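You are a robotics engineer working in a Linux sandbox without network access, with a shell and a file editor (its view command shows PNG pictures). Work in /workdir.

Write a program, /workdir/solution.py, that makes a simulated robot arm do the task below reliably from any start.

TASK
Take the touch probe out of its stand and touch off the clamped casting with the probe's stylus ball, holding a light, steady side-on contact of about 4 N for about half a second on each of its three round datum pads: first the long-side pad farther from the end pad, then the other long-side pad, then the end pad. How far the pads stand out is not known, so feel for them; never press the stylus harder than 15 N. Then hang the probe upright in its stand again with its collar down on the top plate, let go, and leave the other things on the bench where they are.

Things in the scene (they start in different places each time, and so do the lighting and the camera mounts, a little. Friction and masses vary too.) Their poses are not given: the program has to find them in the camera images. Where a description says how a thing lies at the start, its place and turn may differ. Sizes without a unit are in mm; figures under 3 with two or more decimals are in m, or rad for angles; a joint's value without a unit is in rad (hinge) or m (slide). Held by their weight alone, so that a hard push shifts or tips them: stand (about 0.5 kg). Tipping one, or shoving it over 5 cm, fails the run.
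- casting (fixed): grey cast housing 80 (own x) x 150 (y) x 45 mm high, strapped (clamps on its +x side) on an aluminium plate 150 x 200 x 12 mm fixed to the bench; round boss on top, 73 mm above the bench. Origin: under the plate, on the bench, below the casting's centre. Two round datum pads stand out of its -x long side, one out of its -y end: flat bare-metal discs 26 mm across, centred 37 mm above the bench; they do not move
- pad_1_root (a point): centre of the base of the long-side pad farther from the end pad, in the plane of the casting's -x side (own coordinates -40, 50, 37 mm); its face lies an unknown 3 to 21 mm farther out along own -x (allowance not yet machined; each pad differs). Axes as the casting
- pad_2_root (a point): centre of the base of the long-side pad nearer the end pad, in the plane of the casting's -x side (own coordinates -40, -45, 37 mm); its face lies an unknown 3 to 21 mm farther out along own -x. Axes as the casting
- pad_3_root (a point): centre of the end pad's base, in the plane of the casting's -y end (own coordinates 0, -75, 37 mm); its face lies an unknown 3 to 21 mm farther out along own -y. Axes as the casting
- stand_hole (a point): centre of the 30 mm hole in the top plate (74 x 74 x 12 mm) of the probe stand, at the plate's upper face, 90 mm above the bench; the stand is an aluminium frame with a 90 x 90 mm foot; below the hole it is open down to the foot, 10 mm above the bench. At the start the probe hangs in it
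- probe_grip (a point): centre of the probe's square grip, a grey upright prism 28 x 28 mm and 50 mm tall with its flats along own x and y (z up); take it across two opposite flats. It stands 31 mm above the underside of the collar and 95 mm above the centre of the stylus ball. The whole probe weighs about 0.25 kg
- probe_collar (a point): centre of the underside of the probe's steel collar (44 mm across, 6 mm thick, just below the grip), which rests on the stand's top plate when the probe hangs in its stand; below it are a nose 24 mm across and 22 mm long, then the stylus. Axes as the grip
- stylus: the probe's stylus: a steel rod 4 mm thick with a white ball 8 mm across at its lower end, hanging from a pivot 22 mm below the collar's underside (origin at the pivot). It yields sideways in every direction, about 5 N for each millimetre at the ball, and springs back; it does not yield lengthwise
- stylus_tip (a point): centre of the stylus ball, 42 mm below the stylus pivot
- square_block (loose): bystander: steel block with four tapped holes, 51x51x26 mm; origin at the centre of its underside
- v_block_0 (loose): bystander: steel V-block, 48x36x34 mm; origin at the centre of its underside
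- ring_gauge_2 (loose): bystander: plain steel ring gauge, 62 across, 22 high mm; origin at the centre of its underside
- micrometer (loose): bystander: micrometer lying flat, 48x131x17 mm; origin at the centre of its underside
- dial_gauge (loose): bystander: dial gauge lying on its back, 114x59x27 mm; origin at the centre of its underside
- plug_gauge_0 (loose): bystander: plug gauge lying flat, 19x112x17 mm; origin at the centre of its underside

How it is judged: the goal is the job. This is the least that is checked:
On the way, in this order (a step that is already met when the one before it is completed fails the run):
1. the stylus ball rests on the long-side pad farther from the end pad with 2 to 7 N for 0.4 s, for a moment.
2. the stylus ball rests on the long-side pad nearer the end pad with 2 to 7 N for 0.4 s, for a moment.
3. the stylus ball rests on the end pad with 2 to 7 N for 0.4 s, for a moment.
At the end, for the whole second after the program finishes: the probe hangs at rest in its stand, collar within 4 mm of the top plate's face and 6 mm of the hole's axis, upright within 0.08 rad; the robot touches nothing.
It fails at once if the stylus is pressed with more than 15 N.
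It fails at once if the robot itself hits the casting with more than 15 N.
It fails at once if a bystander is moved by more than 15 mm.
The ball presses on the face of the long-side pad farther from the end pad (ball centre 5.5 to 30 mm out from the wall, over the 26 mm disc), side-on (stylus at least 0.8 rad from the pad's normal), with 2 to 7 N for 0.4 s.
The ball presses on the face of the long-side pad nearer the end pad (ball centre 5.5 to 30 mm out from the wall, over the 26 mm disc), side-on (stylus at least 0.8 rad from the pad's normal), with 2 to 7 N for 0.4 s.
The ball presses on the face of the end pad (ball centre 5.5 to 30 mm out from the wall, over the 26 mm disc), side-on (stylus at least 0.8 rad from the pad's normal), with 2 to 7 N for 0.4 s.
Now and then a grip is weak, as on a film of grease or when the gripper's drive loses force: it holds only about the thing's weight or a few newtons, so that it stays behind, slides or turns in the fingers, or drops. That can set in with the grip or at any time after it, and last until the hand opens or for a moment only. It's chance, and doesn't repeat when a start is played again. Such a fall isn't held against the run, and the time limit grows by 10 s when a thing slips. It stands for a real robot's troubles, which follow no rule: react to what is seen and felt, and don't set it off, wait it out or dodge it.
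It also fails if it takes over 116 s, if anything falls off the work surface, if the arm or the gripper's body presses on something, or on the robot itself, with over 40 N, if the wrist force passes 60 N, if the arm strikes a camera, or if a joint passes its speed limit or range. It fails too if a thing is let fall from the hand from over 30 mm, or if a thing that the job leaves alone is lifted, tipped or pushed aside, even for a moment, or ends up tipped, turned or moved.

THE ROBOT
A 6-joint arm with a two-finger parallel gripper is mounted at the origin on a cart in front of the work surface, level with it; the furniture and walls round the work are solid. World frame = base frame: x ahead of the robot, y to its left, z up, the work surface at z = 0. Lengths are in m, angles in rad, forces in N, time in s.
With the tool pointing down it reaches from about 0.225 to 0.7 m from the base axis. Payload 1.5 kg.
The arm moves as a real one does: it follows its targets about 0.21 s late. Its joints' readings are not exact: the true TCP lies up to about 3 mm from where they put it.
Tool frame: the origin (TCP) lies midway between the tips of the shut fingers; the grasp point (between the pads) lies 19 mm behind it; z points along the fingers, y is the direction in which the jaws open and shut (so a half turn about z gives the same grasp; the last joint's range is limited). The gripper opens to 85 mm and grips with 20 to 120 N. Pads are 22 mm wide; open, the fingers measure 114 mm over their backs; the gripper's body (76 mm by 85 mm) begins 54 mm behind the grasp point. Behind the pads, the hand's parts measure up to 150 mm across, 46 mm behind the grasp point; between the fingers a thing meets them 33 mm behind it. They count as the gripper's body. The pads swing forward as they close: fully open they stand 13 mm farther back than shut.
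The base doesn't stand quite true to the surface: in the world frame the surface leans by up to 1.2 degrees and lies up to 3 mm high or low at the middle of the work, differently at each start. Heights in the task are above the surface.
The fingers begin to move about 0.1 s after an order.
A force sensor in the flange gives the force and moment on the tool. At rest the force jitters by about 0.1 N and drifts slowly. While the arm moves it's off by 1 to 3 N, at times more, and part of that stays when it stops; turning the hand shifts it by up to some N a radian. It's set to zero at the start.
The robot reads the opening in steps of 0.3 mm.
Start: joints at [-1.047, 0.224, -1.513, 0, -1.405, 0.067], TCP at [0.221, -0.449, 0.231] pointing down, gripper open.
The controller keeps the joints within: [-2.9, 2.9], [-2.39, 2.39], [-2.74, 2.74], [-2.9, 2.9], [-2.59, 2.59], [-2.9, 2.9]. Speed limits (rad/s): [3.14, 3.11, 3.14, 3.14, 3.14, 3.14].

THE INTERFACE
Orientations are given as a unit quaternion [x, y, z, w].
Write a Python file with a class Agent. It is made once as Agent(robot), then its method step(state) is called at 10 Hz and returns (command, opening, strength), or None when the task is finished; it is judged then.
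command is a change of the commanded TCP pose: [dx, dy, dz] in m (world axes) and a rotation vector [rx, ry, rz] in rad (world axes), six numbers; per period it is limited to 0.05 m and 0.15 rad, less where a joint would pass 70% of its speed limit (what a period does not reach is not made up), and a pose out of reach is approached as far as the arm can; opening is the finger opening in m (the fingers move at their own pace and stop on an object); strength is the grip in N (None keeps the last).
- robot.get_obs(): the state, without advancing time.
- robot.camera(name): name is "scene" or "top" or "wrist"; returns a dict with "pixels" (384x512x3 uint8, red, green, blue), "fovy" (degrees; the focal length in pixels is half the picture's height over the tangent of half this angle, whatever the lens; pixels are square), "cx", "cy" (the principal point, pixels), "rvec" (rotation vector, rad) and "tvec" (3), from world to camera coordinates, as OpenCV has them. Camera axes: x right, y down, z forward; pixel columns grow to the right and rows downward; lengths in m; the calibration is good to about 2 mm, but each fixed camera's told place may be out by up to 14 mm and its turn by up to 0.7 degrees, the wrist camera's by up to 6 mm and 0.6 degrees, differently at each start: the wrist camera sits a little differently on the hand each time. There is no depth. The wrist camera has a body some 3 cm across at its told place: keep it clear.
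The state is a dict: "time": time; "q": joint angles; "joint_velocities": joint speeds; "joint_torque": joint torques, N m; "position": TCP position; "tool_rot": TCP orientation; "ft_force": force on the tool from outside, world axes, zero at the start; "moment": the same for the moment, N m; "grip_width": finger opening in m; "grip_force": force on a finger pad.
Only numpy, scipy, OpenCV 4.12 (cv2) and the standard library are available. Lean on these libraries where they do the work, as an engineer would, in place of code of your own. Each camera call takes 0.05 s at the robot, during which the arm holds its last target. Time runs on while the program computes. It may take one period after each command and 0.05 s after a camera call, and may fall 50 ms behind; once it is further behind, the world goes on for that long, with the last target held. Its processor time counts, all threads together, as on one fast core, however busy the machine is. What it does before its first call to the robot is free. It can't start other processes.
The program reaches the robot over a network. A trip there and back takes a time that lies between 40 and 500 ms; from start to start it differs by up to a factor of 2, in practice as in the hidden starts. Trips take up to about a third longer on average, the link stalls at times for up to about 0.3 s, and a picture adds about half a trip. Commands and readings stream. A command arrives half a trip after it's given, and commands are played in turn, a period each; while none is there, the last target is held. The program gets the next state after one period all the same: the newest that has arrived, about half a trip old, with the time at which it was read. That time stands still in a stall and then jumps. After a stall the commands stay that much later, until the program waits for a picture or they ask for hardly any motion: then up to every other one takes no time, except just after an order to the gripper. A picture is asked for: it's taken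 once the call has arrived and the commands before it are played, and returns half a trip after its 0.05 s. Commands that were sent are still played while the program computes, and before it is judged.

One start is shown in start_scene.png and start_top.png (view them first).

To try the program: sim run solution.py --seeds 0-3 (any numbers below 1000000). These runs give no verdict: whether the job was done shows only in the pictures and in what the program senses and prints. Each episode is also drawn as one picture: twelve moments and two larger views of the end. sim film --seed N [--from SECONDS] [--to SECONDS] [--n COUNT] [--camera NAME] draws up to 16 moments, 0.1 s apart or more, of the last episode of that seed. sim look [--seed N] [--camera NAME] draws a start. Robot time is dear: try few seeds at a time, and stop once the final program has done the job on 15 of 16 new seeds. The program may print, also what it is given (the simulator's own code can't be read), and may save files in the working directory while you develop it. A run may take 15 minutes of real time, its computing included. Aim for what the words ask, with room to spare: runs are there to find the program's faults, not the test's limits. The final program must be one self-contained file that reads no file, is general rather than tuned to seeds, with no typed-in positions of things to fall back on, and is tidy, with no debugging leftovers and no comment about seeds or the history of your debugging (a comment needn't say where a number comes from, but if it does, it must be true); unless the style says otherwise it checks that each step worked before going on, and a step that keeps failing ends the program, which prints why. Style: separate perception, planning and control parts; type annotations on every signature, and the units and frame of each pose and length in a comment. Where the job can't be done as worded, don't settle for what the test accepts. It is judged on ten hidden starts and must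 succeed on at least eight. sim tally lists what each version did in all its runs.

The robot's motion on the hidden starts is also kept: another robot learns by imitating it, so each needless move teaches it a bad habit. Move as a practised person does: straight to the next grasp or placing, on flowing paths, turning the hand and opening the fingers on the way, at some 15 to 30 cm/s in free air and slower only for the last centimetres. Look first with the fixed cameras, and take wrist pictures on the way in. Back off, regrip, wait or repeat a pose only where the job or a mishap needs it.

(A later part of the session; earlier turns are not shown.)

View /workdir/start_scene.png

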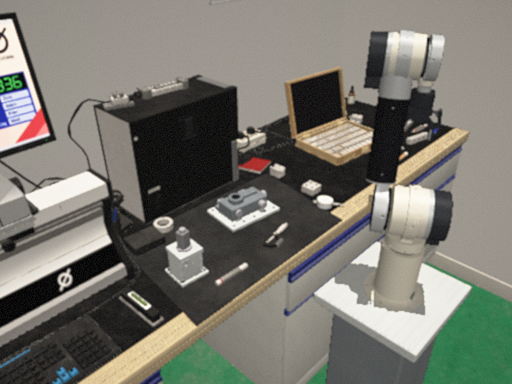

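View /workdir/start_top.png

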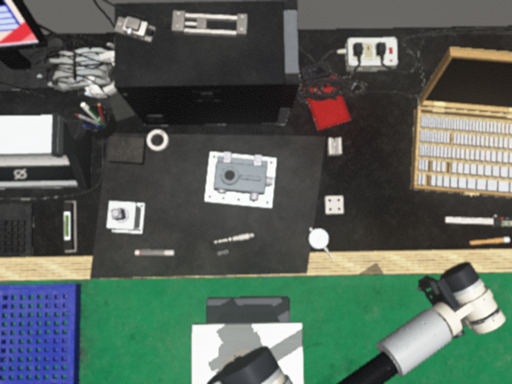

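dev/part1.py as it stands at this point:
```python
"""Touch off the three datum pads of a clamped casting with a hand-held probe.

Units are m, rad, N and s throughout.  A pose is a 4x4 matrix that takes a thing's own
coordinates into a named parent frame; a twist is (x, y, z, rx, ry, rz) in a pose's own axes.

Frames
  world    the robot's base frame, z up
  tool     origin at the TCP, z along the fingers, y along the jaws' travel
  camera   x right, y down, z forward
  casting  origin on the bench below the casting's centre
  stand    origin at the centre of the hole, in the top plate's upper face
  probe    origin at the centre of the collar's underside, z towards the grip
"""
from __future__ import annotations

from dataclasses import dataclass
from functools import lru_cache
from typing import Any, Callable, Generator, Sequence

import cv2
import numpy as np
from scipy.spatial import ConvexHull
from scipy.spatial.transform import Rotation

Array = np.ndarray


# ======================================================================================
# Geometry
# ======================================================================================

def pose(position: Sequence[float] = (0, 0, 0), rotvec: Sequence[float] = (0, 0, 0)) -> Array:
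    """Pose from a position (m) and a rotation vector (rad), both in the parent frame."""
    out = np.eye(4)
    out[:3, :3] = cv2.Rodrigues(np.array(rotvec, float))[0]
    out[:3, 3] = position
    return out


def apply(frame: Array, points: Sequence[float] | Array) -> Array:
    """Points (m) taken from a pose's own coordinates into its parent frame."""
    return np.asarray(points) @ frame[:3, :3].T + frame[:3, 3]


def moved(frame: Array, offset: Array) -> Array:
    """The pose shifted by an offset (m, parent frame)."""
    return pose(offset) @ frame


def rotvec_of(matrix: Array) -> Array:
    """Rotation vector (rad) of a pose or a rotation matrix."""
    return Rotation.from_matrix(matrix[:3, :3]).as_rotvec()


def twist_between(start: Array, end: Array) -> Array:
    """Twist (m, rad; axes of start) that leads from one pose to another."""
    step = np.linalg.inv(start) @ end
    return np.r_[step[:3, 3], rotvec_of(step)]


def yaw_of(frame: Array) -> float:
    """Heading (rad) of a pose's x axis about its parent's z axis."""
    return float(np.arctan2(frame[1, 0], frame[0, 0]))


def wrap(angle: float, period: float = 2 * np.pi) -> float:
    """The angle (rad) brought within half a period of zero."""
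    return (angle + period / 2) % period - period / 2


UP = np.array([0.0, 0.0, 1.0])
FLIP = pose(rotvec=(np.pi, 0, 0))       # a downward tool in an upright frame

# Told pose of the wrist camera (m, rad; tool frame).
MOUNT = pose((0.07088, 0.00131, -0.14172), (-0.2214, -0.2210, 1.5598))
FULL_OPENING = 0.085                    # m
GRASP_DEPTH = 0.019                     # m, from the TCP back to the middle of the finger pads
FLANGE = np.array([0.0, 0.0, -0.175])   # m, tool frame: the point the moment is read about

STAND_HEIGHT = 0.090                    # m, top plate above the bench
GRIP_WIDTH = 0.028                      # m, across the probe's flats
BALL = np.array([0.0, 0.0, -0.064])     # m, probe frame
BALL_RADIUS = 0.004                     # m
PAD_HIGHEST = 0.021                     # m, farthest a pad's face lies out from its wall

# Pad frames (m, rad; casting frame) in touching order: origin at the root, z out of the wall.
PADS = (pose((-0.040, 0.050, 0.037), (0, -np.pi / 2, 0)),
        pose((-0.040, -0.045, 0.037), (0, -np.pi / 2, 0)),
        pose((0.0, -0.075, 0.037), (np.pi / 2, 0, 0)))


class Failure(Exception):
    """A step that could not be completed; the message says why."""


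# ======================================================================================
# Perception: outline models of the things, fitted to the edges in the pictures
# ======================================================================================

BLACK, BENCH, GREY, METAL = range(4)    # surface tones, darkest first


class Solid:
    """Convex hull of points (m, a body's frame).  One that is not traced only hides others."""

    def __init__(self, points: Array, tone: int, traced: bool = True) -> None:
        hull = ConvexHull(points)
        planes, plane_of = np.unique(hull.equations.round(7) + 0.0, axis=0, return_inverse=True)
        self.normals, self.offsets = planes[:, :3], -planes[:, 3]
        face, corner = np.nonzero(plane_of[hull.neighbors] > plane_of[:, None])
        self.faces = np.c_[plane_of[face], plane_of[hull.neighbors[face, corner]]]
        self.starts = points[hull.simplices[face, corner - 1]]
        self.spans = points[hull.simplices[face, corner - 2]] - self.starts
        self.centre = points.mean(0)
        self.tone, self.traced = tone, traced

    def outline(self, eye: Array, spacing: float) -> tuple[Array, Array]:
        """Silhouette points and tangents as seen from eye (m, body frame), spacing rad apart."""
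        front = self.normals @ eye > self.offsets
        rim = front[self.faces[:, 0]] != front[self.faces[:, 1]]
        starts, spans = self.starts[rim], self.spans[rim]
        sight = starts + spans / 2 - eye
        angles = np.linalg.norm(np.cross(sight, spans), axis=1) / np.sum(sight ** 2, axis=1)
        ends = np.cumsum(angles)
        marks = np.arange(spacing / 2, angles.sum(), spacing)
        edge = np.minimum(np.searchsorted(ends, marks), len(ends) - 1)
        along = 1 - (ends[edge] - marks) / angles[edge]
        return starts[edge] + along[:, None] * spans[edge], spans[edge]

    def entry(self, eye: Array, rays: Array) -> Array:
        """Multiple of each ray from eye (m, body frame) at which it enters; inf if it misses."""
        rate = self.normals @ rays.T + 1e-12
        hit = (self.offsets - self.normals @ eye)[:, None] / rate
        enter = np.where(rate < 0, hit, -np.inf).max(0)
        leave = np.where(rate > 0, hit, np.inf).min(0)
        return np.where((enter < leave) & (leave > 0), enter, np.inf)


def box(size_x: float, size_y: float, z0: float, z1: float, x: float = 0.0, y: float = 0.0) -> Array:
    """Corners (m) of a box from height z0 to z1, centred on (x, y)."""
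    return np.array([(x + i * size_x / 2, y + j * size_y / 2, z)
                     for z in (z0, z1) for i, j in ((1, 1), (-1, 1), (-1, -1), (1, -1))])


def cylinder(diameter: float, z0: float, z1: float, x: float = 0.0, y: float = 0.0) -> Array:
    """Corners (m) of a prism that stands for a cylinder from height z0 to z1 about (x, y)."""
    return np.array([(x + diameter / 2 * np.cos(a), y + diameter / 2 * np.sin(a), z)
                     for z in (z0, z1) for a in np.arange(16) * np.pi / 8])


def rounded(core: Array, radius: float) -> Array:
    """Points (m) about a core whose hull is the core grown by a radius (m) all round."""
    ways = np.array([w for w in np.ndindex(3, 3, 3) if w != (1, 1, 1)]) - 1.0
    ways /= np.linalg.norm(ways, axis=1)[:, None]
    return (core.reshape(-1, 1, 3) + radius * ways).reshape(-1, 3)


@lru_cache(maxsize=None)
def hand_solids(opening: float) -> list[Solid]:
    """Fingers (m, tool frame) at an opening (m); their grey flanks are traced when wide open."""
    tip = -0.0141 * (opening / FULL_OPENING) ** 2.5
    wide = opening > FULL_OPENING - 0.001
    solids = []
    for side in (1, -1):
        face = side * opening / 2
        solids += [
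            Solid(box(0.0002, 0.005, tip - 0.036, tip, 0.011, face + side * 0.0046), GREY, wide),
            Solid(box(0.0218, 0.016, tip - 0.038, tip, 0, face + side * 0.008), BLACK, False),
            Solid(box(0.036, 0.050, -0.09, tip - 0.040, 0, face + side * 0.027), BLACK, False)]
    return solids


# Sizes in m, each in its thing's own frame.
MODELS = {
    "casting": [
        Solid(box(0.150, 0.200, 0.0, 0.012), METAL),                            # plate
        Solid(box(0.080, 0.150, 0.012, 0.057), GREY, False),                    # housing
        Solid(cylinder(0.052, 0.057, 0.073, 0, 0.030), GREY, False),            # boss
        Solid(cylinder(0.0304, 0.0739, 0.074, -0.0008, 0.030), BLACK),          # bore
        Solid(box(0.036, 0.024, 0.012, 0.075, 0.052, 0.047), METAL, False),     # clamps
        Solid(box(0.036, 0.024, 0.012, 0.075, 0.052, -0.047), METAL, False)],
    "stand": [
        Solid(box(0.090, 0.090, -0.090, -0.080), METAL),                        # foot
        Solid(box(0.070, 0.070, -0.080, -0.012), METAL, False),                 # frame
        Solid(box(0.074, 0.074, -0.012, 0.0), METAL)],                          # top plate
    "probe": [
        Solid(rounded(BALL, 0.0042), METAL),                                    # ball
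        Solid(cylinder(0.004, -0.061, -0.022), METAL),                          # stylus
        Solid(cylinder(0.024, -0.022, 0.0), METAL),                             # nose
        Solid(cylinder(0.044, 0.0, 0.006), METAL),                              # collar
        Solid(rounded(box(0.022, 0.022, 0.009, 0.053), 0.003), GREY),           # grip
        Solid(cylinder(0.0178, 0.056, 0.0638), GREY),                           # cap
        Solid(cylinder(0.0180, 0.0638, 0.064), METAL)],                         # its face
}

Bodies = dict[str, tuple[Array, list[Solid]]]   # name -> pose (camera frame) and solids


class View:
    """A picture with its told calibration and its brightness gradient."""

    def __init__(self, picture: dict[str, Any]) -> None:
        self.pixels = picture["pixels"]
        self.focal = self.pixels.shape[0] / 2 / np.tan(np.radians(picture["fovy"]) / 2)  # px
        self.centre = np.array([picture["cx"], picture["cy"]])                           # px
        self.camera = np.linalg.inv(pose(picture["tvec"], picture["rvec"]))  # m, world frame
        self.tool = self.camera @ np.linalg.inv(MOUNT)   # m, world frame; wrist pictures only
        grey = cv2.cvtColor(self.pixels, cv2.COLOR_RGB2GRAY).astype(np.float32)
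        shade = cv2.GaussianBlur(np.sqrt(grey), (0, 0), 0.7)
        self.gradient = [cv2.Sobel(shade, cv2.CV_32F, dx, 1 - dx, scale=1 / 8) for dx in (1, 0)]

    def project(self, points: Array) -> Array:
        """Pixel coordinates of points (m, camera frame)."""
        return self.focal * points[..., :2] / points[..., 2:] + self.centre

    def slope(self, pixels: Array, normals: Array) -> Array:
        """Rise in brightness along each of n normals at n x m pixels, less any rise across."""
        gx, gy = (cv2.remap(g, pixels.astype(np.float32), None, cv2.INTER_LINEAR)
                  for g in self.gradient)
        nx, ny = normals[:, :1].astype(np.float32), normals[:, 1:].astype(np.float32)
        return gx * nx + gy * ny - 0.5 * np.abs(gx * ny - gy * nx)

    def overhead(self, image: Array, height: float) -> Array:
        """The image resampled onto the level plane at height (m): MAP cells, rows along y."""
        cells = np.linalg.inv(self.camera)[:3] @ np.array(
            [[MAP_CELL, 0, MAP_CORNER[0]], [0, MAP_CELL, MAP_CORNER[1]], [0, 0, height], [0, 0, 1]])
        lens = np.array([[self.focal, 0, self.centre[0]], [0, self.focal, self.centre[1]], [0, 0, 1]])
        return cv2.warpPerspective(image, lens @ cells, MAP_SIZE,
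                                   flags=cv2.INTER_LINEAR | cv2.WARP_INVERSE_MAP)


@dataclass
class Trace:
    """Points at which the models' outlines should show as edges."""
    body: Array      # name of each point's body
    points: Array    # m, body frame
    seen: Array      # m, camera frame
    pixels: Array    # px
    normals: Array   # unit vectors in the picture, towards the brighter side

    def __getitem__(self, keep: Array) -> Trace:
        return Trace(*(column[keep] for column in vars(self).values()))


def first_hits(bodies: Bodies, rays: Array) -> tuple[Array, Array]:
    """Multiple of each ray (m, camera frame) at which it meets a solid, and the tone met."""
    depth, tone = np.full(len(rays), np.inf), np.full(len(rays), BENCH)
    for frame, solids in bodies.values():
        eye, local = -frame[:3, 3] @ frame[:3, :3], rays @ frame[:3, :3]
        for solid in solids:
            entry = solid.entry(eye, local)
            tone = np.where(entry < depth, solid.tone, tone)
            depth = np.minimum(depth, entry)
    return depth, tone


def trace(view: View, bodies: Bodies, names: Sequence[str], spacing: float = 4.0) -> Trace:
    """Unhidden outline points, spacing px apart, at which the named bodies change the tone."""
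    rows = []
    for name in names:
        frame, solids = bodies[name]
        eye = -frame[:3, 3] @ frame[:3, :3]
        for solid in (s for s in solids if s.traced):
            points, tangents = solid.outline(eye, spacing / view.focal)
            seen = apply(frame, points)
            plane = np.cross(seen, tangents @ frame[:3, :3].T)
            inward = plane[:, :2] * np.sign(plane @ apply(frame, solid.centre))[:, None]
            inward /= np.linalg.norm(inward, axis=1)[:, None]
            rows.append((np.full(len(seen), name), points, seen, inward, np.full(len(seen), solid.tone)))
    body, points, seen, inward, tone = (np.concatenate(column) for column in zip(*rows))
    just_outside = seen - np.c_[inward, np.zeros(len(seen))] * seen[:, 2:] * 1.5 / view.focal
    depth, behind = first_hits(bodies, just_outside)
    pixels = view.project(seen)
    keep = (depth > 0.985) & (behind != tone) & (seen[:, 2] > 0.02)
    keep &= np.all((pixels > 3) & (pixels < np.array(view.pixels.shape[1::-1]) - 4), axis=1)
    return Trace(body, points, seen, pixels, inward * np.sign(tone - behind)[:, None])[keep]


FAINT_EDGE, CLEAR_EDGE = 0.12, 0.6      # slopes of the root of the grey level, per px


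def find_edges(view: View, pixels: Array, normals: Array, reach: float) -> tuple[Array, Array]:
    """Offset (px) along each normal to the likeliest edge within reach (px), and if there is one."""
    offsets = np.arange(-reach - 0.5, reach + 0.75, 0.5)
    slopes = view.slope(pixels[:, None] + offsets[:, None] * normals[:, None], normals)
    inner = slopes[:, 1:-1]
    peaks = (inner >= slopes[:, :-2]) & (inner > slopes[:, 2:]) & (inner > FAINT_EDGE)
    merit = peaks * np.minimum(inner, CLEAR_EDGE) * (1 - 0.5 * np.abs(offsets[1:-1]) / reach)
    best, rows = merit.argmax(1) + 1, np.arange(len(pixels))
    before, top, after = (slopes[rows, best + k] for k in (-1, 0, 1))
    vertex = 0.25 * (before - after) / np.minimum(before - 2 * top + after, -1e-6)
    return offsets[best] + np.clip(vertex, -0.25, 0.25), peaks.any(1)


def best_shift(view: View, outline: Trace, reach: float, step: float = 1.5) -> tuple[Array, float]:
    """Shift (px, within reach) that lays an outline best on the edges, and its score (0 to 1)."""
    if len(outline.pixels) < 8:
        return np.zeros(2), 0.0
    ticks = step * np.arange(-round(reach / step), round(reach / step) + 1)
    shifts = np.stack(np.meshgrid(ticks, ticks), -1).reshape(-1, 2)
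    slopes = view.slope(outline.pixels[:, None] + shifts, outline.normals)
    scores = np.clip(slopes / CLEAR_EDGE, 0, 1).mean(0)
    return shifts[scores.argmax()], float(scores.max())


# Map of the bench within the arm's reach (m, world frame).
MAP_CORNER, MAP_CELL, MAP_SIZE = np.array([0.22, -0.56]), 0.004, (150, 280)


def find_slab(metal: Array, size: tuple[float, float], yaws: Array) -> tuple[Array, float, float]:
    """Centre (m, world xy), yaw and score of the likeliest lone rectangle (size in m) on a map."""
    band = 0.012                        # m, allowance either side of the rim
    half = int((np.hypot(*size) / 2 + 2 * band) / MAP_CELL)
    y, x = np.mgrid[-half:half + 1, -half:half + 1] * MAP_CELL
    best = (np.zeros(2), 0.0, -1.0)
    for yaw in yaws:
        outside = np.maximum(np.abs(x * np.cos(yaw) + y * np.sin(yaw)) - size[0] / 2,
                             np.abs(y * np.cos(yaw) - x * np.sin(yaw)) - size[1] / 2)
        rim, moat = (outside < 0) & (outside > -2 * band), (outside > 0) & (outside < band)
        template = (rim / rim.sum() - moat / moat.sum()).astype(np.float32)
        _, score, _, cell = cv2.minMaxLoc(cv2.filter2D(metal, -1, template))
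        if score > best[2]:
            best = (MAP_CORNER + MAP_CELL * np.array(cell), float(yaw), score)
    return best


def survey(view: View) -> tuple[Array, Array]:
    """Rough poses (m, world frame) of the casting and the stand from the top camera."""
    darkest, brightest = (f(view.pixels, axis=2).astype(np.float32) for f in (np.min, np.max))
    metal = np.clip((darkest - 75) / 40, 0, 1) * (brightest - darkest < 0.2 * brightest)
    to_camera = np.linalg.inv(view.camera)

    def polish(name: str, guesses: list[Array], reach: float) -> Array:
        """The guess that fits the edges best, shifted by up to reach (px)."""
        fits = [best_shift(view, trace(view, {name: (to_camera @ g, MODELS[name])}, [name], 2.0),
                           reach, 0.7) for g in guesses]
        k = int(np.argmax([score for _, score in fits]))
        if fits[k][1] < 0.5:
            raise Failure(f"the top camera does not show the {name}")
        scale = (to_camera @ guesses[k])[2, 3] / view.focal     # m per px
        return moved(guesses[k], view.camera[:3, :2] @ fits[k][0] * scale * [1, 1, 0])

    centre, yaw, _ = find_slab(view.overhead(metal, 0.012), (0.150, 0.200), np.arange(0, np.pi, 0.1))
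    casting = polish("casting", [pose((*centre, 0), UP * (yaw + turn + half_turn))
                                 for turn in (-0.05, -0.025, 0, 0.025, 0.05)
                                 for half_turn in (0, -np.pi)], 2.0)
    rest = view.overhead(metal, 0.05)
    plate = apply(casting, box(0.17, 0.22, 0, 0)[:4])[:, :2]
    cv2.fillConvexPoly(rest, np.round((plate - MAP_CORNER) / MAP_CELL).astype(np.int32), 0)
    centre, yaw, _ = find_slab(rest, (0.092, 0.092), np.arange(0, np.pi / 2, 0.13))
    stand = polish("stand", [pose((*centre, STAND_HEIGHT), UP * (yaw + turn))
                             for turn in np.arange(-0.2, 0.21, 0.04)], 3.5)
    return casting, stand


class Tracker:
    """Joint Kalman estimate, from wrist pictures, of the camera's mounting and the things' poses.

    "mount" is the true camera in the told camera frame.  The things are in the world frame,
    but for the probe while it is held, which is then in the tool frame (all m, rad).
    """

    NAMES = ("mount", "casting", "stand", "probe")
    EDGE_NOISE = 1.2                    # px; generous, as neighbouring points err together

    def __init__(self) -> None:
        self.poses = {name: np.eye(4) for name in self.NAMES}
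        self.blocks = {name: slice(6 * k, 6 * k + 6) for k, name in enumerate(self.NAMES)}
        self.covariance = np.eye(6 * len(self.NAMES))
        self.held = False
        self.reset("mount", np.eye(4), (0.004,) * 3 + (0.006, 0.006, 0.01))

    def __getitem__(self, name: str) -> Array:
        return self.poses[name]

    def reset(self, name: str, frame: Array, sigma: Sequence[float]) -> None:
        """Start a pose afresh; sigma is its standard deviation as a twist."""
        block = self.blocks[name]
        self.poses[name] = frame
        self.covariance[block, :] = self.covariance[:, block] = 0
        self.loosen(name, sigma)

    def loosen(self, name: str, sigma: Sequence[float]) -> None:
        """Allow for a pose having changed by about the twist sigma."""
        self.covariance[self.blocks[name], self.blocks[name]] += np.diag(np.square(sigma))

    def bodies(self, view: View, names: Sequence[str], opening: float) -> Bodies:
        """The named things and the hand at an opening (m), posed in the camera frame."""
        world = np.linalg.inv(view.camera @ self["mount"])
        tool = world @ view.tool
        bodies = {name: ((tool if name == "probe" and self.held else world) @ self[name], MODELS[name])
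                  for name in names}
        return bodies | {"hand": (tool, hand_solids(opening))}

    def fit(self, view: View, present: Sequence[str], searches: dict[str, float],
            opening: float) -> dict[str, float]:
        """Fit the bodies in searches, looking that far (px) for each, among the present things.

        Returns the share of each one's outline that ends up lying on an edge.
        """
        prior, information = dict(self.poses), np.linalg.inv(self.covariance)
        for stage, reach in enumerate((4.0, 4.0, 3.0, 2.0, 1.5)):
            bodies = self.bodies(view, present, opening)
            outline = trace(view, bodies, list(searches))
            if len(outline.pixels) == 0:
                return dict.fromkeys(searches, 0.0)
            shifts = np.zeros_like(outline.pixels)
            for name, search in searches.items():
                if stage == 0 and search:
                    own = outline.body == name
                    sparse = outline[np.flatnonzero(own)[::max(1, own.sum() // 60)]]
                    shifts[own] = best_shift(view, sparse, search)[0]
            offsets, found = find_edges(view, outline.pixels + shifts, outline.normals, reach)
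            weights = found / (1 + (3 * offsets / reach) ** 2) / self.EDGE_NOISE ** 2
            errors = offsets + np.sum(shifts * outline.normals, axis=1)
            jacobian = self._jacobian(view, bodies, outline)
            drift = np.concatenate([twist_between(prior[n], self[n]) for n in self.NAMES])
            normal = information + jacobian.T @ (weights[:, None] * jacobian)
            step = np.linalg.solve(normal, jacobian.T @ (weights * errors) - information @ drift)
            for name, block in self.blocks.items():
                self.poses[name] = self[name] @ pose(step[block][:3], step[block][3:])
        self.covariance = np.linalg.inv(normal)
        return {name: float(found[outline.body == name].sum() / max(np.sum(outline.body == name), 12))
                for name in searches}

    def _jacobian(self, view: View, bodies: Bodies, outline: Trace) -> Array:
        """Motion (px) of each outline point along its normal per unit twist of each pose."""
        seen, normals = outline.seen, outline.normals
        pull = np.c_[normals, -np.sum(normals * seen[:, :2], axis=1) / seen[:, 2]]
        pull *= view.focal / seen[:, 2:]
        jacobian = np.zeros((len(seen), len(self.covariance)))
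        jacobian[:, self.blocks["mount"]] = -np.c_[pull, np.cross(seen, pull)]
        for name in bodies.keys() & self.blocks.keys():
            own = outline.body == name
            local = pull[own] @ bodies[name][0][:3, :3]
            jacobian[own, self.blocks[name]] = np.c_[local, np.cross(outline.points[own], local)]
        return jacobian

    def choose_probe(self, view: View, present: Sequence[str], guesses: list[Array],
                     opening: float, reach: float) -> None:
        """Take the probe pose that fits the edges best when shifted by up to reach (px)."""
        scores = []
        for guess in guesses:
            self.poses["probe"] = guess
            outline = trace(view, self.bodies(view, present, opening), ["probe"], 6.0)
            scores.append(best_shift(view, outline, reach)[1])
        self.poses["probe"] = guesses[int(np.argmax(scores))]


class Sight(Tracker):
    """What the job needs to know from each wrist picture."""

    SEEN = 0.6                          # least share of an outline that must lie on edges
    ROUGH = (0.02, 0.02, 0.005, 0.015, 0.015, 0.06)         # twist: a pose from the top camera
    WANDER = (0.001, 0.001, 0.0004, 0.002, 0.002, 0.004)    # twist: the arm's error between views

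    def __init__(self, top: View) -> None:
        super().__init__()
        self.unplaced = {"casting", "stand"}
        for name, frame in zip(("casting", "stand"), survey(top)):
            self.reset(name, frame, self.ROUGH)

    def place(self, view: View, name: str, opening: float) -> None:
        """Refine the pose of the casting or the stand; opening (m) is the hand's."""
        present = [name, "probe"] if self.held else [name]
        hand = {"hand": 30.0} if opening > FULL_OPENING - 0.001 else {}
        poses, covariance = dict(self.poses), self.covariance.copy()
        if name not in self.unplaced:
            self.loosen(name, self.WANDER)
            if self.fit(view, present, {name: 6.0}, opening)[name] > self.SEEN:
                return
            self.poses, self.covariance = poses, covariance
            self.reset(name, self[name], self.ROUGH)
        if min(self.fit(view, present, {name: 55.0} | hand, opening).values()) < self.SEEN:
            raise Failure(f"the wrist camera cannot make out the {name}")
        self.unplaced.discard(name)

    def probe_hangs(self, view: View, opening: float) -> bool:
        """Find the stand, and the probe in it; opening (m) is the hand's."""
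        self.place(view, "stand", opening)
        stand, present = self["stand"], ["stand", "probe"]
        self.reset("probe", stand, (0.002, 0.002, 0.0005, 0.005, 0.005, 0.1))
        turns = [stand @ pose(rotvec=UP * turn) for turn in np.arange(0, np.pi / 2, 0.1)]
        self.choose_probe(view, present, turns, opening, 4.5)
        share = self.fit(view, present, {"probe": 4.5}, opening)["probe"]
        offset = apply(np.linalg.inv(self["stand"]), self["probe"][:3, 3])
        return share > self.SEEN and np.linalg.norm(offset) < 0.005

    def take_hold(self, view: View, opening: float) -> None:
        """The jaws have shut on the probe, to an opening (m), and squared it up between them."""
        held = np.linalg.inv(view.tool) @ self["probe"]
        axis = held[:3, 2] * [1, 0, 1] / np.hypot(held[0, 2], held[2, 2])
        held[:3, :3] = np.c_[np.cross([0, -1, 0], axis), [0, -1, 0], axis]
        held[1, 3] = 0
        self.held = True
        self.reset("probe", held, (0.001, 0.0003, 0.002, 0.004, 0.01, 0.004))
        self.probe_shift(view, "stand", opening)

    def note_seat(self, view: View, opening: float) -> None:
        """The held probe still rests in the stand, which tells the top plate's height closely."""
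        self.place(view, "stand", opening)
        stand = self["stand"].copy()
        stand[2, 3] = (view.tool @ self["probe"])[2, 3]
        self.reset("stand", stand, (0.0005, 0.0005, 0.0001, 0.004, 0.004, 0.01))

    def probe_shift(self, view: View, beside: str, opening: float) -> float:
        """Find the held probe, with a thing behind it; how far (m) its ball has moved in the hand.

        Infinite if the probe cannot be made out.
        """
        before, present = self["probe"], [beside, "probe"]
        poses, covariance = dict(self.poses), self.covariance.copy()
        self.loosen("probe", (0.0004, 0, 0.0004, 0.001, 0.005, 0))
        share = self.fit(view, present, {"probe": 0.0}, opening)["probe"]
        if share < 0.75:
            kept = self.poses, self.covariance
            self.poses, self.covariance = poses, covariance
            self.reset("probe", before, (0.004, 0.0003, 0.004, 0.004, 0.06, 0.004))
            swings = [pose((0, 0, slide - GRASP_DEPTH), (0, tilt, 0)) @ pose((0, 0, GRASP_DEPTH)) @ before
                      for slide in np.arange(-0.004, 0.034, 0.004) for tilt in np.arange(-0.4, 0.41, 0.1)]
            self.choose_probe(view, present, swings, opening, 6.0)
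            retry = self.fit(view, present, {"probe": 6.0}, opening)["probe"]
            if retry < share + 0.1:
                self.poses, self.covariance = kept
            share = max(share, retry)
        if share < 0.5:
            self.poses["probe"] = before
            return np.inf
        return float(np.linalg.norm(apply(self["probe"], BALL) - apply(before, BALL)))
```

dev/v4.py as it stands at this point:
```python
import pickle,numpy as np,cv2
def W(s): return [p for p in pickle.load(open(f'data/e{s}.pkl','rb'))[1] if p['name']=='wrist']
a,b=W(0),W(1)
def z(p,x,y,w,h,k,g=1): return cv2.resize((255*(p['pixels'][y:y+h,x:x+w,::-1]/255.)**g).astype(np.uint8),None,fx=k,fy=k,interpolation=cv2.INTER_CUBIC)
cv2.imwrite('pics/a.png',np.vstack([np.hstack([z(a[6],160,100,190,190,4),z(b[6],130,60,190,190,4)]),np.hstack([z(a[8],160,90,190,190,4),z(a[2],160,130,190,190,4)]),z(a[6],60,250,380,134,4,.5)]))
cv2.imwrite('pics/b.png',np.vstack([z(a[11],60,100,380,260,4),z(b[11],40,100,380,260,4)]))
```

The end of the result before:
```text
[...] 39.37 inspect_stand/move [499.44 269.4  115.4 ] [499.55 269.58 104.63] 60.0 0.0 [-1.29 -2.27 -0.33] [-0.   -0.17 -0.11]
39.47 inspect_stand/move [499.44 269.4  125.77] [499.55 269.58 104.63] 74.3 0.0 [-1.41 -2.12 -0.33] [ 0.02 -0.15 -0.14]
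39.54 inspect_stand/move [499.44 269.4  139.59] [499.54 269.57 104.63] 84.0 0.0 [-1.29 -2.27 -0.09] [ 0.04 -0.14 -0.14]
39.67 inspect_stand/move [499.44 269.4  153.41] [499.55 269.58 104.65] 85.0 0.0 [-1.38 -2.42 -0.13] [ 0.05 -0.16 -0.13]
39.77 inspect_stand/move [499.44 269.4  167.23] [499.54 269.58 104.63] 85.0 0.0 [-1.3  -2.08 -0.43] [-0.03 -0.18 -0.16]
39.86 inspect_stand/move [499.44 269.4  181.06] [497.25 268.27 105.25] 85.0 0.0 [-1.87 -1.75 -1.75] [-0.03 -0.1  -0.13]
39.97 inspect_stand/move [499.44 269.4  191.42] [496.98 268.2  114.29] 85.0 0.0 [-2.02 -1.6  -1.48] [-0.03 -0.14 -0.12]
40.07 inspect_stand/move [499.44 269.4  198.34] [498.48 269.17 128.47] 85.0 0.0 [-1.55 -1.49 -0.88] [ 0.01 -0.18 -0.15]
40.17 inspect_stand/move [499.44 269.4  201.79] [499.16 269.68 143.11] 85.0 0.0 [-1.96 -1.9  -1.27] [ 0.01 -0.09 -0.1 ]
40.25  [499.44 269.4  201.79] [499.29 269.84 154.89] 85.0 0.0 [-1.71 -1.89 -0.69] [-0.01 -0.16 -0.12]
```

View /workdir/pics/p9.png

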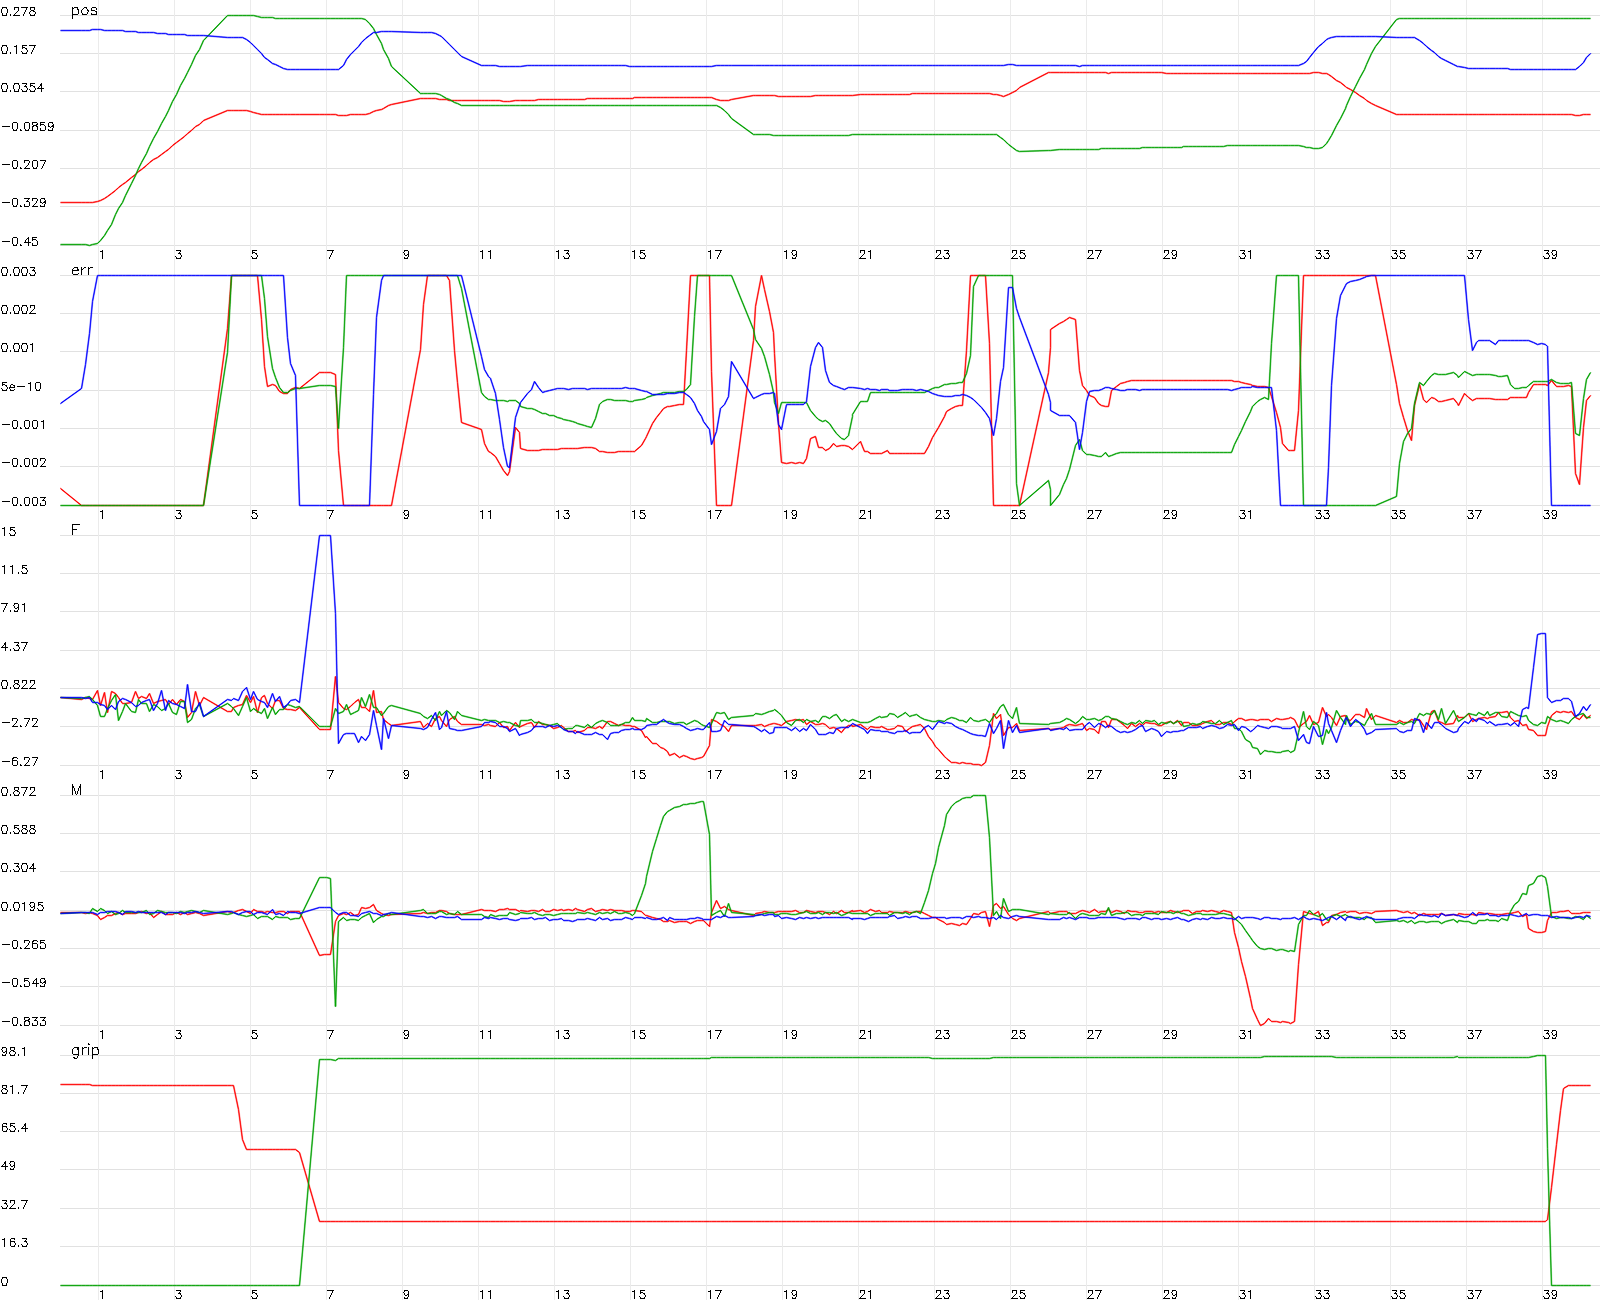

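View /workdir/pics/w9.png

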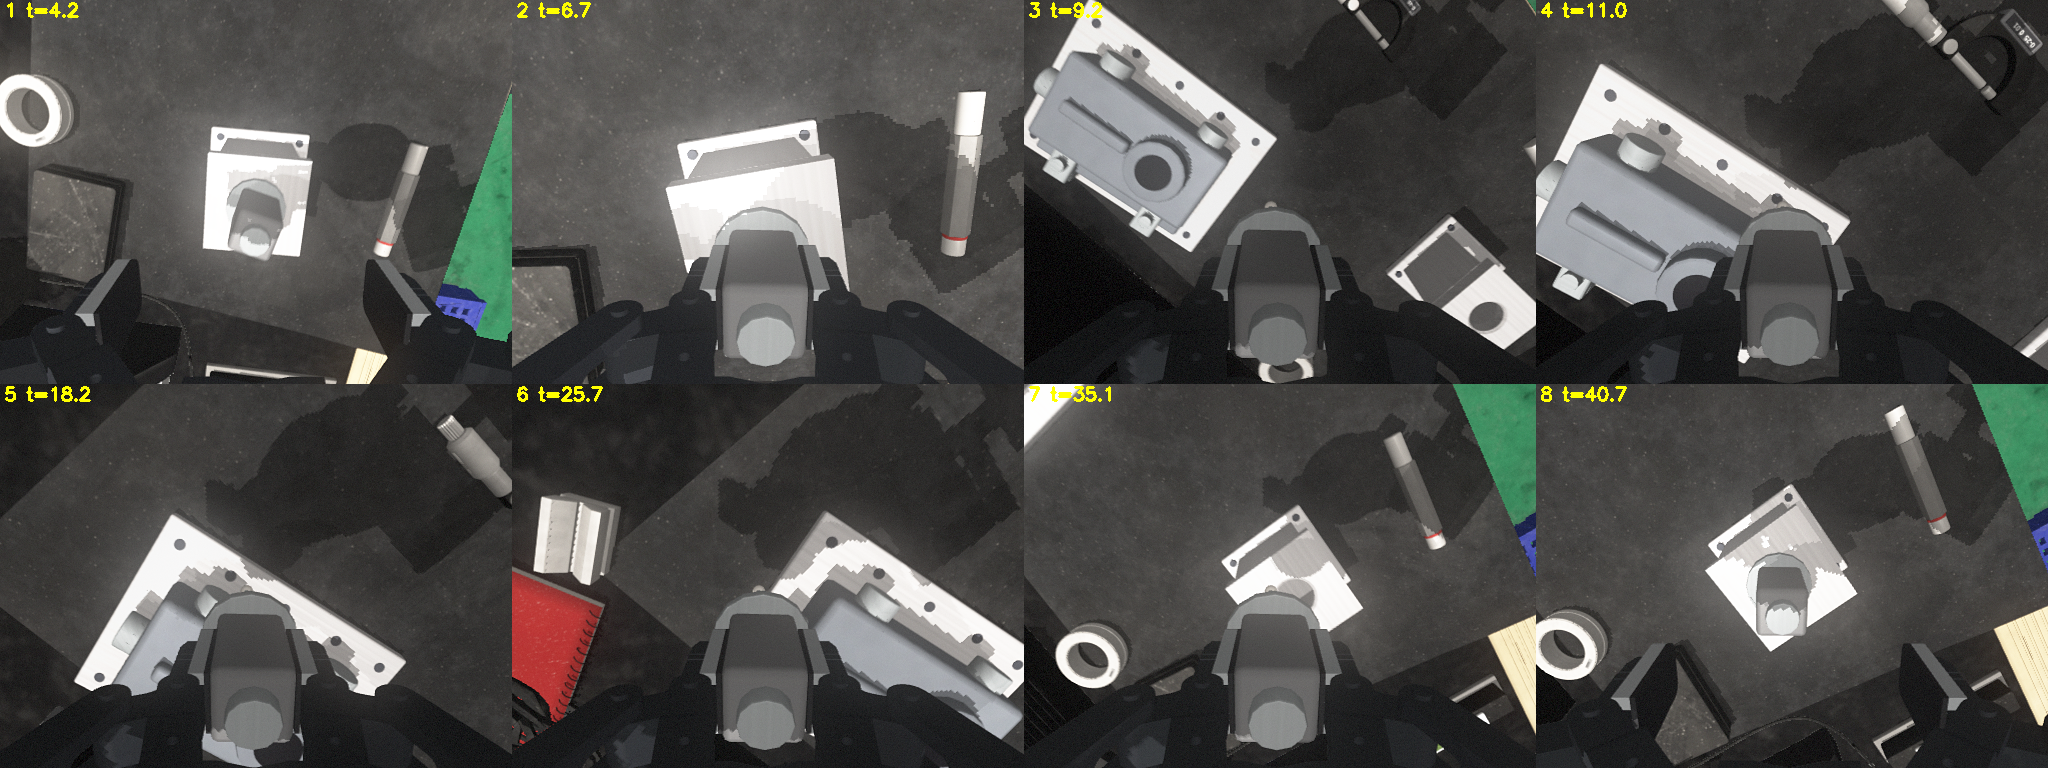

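```bash
cd /workdir; cat > dev/t9.py <<'E'
import part1
from part1 import *
import pickle,time,sys
np.set_printoptions(suppress=True,precision=1,linewidth=250)
D={sd:pickle.load(open(f'data/L{sd}.pkl','rb'))[1] for sd in (4,8,9,10,11)}
fe=part1.find_edges
for lin,bias,tilt in((0,0,.015),(0,0,.006),(1,0,.006),(0,.25,.006),(0,.5,.006),(1,.25,.006)):
  def f2(*a):
      o,k=fe(*a);return o+bias,k
  part1.find_edges=f2;Sight.ROUGH=(0.02, 0.02, 0.005, tilt,tilt, 0.06);print(lin,bias,tilt)
  for sd,P in D.items():
    V=[View(p) for p in P]
    if lin:
      for v in V:
        g=cv2.cvtColor(v.pixels,cv2.COLOR_RGB2GRAY).astype(np.float32);s=cv2.GaussianBlur(g,(0,0),.7);n=2*np.sqrt(cv2.GaussianBlur(g,(0,0),4)+1)
        v.gradient=[cv2.Sobel(s,cv2.CV_32F,dx,1-dx,scale=1/8)/n for dx in(1,0)]
    S=Sight(V[0]);S.probe_hangs(V[1],.085);p1=S['probe'][:3,3];tl=S['stand'][:2,2]*1e3;mz=twist_between(np.eye(4),S['mount'])*1e3
    S.take_hold(V[2],.027);S.place(V[2],'stand',.027);p2=(V[2].tool@S['probe'])[:3,3];s2=S['stand'][:3,3];S.note_seat(V[2],.027);R=[]
    for i in range(3,7 if sd!=4 else 5):
        S.probe_shift(V[i],'casting',.027);S.place(V[i],'casting',.027);R.append([(S['casting']@p)[:3,3]*1e3 for p in PADS])
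    R=np.array(R)
    print(' ',sd,'p1-p2',(p1-p2)*1e3,'s2-p2',(s2-p2)*1e3,'tilt',tl,'mz',mz[2].round(1),'ball',apply(S['probe'],BALL)*1e3,'drift',*[R[k,k]-R[k+1,k] for k in range(len(R)-1)])
E
python3 dev/t9.py
```

```text
0 0 0.015
  4 p1-p2 [-0.3 -0.5  2.2] s2-p2 [-0.9 -0.6  2.2] tilt [ 5.9 -3.9] mz -2.7 ball [ 0.4 -0.  84. ] drift [ 1.6 -0.3 -0.2]
  8 p1-p2 [-0.2 -0.6  2.5] s2-p2 [-0.4 -0.7  1.8] tilt [ 7.3 -4.6] mz 1.6 ball [ 0.3  0.1 84.5] drift [ 0.9 -1.1  0.2] [ 2.   0.2 -0.2] [ 1.2 -0.8 -0.2]
  9 p1-p2 [-0.4 -1.5  3.2] s2-p2 [ 0.6 -0.6  1.8] tilt [60.   4.2] mz 2.3 ball [-1.3 -0.7 86.2] drift [-1.  -2.3  0.1] [3.2 0.6 0. ] [ 1.8 -2.5 -0.5]
  10 p1-p2 [-0.3 -0.8  1.1] s2-p2 [-0.8 -0.5  1.6] tilt [12.4 -5.9] mz -3.0 ball [-0.3 -0.  83.1] drift [ 1.6 -0.9 -0.9] [ 1.6 -0.6 -0.1] [ 1.3 -0.7 -0.3]
  11 p1-p2 [-0.3 -0.1  3.4] s2-p2 [-0.2 -0.5  2. ] tilt [-4.9  6.4] mz -2.3 ball [ 0.3  0.3 85.2] drift [ 0.3 -1.7  1.6] [0.6 1.7 0.1] [ 1.5 -0.9 -0.4]
0 0 0.006
  4 p1-p2 [ 0.  -0.5  1.9] s2-p2 [-0.9 -0.7  2.2] tilt [ 2.7 -1.3] mz -2.8 ball [ 0.3 -0.1 84. ] drift [ 1.8 -0.4 -0.3]
  8 p1-p2 [ 0.1 -0.6  2.3] s2-p2 [-0.4 -0.7  1.8] tilt [ 4.2 -1.9] mz 1.5 ball [ 0.2 -0.  84.5] drift [ 1.  -1.2  0.2] [ 0.7  0.2 -0.1] [ 2.6 -2.5 -0.6]
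  9 p1-p2 [ 1.2 -1.2  2.3] s2-p2 [-0.  -0.8  1.4] tilt [-1.4 -1.6] mz 2.3 ball [-1.6 -0.7 86.2] drift [ 1.4 -1.5  0.1] [-1.  -0.1 -0.1] [ 3.9 -1.9 -0.5]
  10 p1-p2 [ 0.3 -1.   1.1] s2-p2 [-0.7 -0.5  1.6] tilt [ 6.7 -3.2] mz -3.0 ball [-0.3 -0.2 83. ] drift [ 1.8 -1.3 -1.2] [ 1.  -0.5  0.2] [ 1.1 -0.7 -0.2]
  11 p1-p2 [-0.5 -0.2  3.6] s2-p2 [-0.1 -0.6  2. ] tilt [-2.4  1.8] mz -2.2 ball [ 0.1  0.3 85.1] drift [ 0.3 -1.2  1.5] [0.6 1.6 0. ] [ 1.6 -1.2 -0.2]
1 0 0.006
  4 p1-p2 [ 0.  -0.3  1.9] s2-p2 [-0.9 -0.7  2.3] tilt [ 2.4 -1.6] mz -2.2 ball [ 0.3 -0.1 84.5] drift [ 2.  -0.3 -0.4]
  8 p1-p2 [ 0.1 -0.6  2.3] s2-p2 [-0.4 -0.7  1.8] tilt [ 4.  -2.5] mz 1.5 ball [ 0.3  0.  84.6] drift [ 1.1 -1.2  0. ] [ 0.4  0.1 -0.1] [ 2.9 -0.6 -0.4]
  9 p1-p2 [ 1.2 -1.2  2.3] s2-p2 [-0.  -0.8  1.4] tilt [-1.3 -1.6] mz 2.2 ball [-1.6 -0.7 86.1] drift [ 0.4 -1.4  0.4] [ 0.6 -0.  -0.1] [ 4.1 -1.9 -0.7]
  10 p1-p2 [ 0.3 -1.1  1.2] s2-p2 [-0.7 -0.4  1.6] tilt [ 6.7 -3.1] mz -3.0 ball [-0.3 -0.2 83.1] drift [ 1.2 -1.1 -0.4] [ 1.5 -0.8  0.1] [ 1.8 -1.  -0.4]
  11 p1-p2 [-0.5 -0.1  3.3] s2-p2 [-0.1 -0.7  2.1] tilt [-2.4  1.3] mz -2.2 ball [ 0.1  0.3 85.2] drift [ 0.6 -1.3  1.5] [0.6 1.5 0.1] [ 1.5 -1.2 -0.2]
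0 0.25 0.006
  4 p1-p2 [-0.  -0.1  1.4] s2-p2 [-0.7 -0.5  2.1] tilt [ 3.4 -1.9] mz -2.1 ball [ 0.7 -0.1 85.2] drift [ 1.9 -0.3 -0.3]
  8 p1-p2 [ 0.1 -0.3  1.8] s2-p2 [-0.3 -0.4  1.6] tilt [ 4.3 -1.8] mz 1.8 ball [ 0.4  0.1 85.5] drift [ 1.1 -1.1  0.1] [ 2.1 -0.1 -0.2] [ 1.3 -0.9 -0.2]
  9 p1-p2 [ 1.1 -1.1  1.7] s2-p2 [-0.1 -0.6  1.1] tilt [-1.  -1.4] mz 2.4 ball [-1.4 -0.6 86.7] drift [ 1.3 -1.5  0.1] [ 1.   0.1 -0. ] [ 1.9 -2.6 -0.5]
  10 p1-p2 [ 0.4 -0.8  0.7] s2-p2 [-0.6 -0.3  1.4] tilt [ 6.2 -2.9] mz -2.7 ball [-0.1 -0.2 84. ] drift [ 1.7 -1.2 -1.2] [ 1.5 -0.9 -0.1] [ 1.3 -1.  -0.2]
  11 p1-p2 [-0.5  0.2  2.8] s2-p2 [-0.2 -0.5  2. ] tilt [-2.3  1.7] mz -2.1 ball [ 0.4  0.3 85.6] drift [ 0.1 -1.2  1.5] [ 0.6  1.3 -0.1] [ 1.7 -1.3 -0.4]
0 0.5 0.006
  4 p1-p2 [0.  0.1 1. ] s2-p2 [-0.6 -0.3  1.9] tilt [ 4.4 -2.6] mz -2.0 ball [ 0.9 -0.  85.8] drift [ 1.5 -0.2  0.1]
  8 p1-p2 [ 0.1 -0.1  1.2] s2-p2 [-0.3 -0.3  1.5] tilt [ 4.8 -1.6] mz 2.0 ball [ 0.8  0.2 86.2] drift [ 0.3 -1.2  0.6] [ 0.7 -0.3  0.2] [ 3.3 -1.1 -0.7]
  9 p1-p2 [ 1. -1.  1.] s2-p2 [-0.2 -0.4  0.6] tilt [-0.6 -1.1] mz 2.7 ball [-1.1 -0.4 87.6] drift [-1.  -1.6 -0.1] [3.  0.1 0.2] [ 1.8 -1.  -0.3]
  10 p1-p2 [ 0.7 -0.6  0.2] s2-p2 [-0.3 -0.1  1. ] tilt [ 5.3 -4. ] mz -2.6 ball [ 0.2 -0.  84.9] drift [ 1.8 -1.  -1.3] [ 1.6 -1.2 -0.1] [ 1.6 -1.2 -0.4]
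  11 p1-p2 [-0.6  0.3  2.4] s2-p2 [-0.3 -0.4  1.8] tilt [-2.5  0.5] mz -2.0 ball [ 0.9  0.3 86.5] drift [ 0.  -1.1  1.3] [ 0.5  1.1 -0.1] [ 1.8 -1.5 -0.5]
1 0.25 0.006
  4 p1-p2 [-0.1 -0.1  1.5] s2-p2 [-0.7 -0.5  2.2] tilt [ 3.3 -2.2] mz -2.1 ball [ 0.7 -0.  85.1] drift [ 1.4 -0.2 -0.1]
  8 p1-p2 [ 0.1 -0.3  1.8] s2-p2 [-0.4 -0.5  1.6] tilt [ 4.2 -2.2] mz 1.8 ball [ 0.5  0.1 85.4] drift [ 1.1 -1.1  0. ] [ 2.2 -0.1 -0.2] [ 1.3 -1.  -0.2]
  9 p1-p2 [ 1.1 -1.2  1.7] s2-p2 [-0.1 -0.6  1.1] tilt [-1.  -1.5] mz 2.4 ball [-1.3 -0.5 86.8] drift [ 0.9 -1.5  0.1] [ 0.  -0.2 -0.1] [ 3.7 -0.1 -0.4]
  10 p1-p2 [ 0.4 -0.9  0.8] s2-p2 [-0.5 -0.3  1.4] tilt [ 6.3 -2.6] mz -2.7 ball [-0.  -0.1 84.1] drift [ 1.3 -0.9 -0.6] [ 1.5 -1.1  0. ] [ 2.  -1.2 -0.5]
  11 p1-p2 [-0.5  0.2  2.5] s2-p2 [-0.2 -0.5  2. ] tilt [-2.3  1.4] mz -2.1 ball [ 0.5  0.3 85.7] drift [ 0.4 -1.2  1.4] [-1.6  1.  -0.2] [ 3.8 -0.8 -0.5]
```

```bash
cd /workdir; python3 - <<'E'
s=open('dev/part1.py').read()
s=s.replace('''        Solid(box(0.150, 0.200, 0.0, 0.012), METAL),                            # plate
''','''        Solid(box(0.150, 0.200, 0.0, 0.0118), METAL, False),    # plate: sides too often in shade
        Solid(box(0.150, 0.200, 0.0118, 0.012), METAL),                         # its face
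''').replace("ROUGH = (0.02, 0.02, 0.005, 0.015, 0.015, 0.06)         # twist: a pose from the top camera","ROUGH = {\"casting\": (0.02, 0.02, 0.005, 0.012, 0.012, 0.06),    # twists: poses from above\n             \"stand\": (0.02, 0.02, 0.005, 0.006, 0.006, 0.06)}").replace("self.ROUGH)","self.ROUGH[name])").replace("-0.0008, 0.030","0, 0.030")
open('dev/part1.py','w').write(s)
E
cat > dev/t10.py <<'E'
from part1 import *
import pickle
ims=[];H=[]
for sd,i,z in((8,3,.012),(9,3,.012),(10,3,.012),(11,3,.012)):
    P=pickle.load(open(f'data/L{sd}.pkl','rb'))[1];V=[View(p) for p in P]
    S=Sight(V[0]);S.probe_hangs(V[1],.085);S.take_hold(V[2],.027);S.place(V[i],'casting',.027);S.place(V[i],'casting',.027)
    B=S.bodies(V[i],['casting'],.027)['casting'][0];y,x=np.mgrid[-110:110:.4,-90:90:.4]*1e-3
    im=cv2.remap(V[i].pixels[:,:,::-1],V[i].project(apply(B,np.stack([x,y,x*0+z],-1))).astype(np.float32),None,cv2.INTER_CUBIC);ims.append(im)
    g=cv2.cvtColor(im,cv2.COLOR_BGR2GRAY);bh=cv2.morphologyEx(g,cv2.MORPH_BLACKHAT,np.ones((25,25)));m=(bh>.3*(bh+g.astype(float))).astype(np.uint8)
    n,l,st,c=cv2.connectedComponentsWithStats(m)
    print([(round(c[k,0]*.4-90,1),round(c[k,1]*.4-110,1),round(float(2*np.sqrt(st[k,4]/np.pi)*.4),1)) for k in range(1,n) if 150<st[k,4]<330 and abs(st[k,2]-st[k,3])<3].__repr__().replace('np.float64',''))
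cv2.imwrite('pics/a.png',np.hstack(ims))
E
python3 dev/t10.py
```

View /workdir/pics/a.png

```text
[((-59.9), (-85.4), 7.8), ((-59.8), (-0.2), 7.8), ((-59.8), (45.0), 8.1), ((-59.8), (85.2), 8.1), ((60.7), (85.0), 7.8)]
[((-59.9), (-85.6), 7.8), ((-59.9), (-45.3), 7.8), ((-59.9), (-0.2), 7.5), ((-59.9), (45.1), 7.8), ((-59.9), (85.3), 7.5), ((60.8), (85.3), 7.6)]
[((-60.1), (-0.2), 7.8), ((-60.1), (45.1), 7.8), ((-60.1), (85.4), 7.8), ((60.8), (85.5), 8.0)]
[((-58.9), (-84.9), 7.4), ((-58.9), (-45.1), 7.4), ((-58.8), (-0.2), 7.5), ((-58.8), (44.6), 7.6), ((-58.7), (84.4), 7.0)]
```

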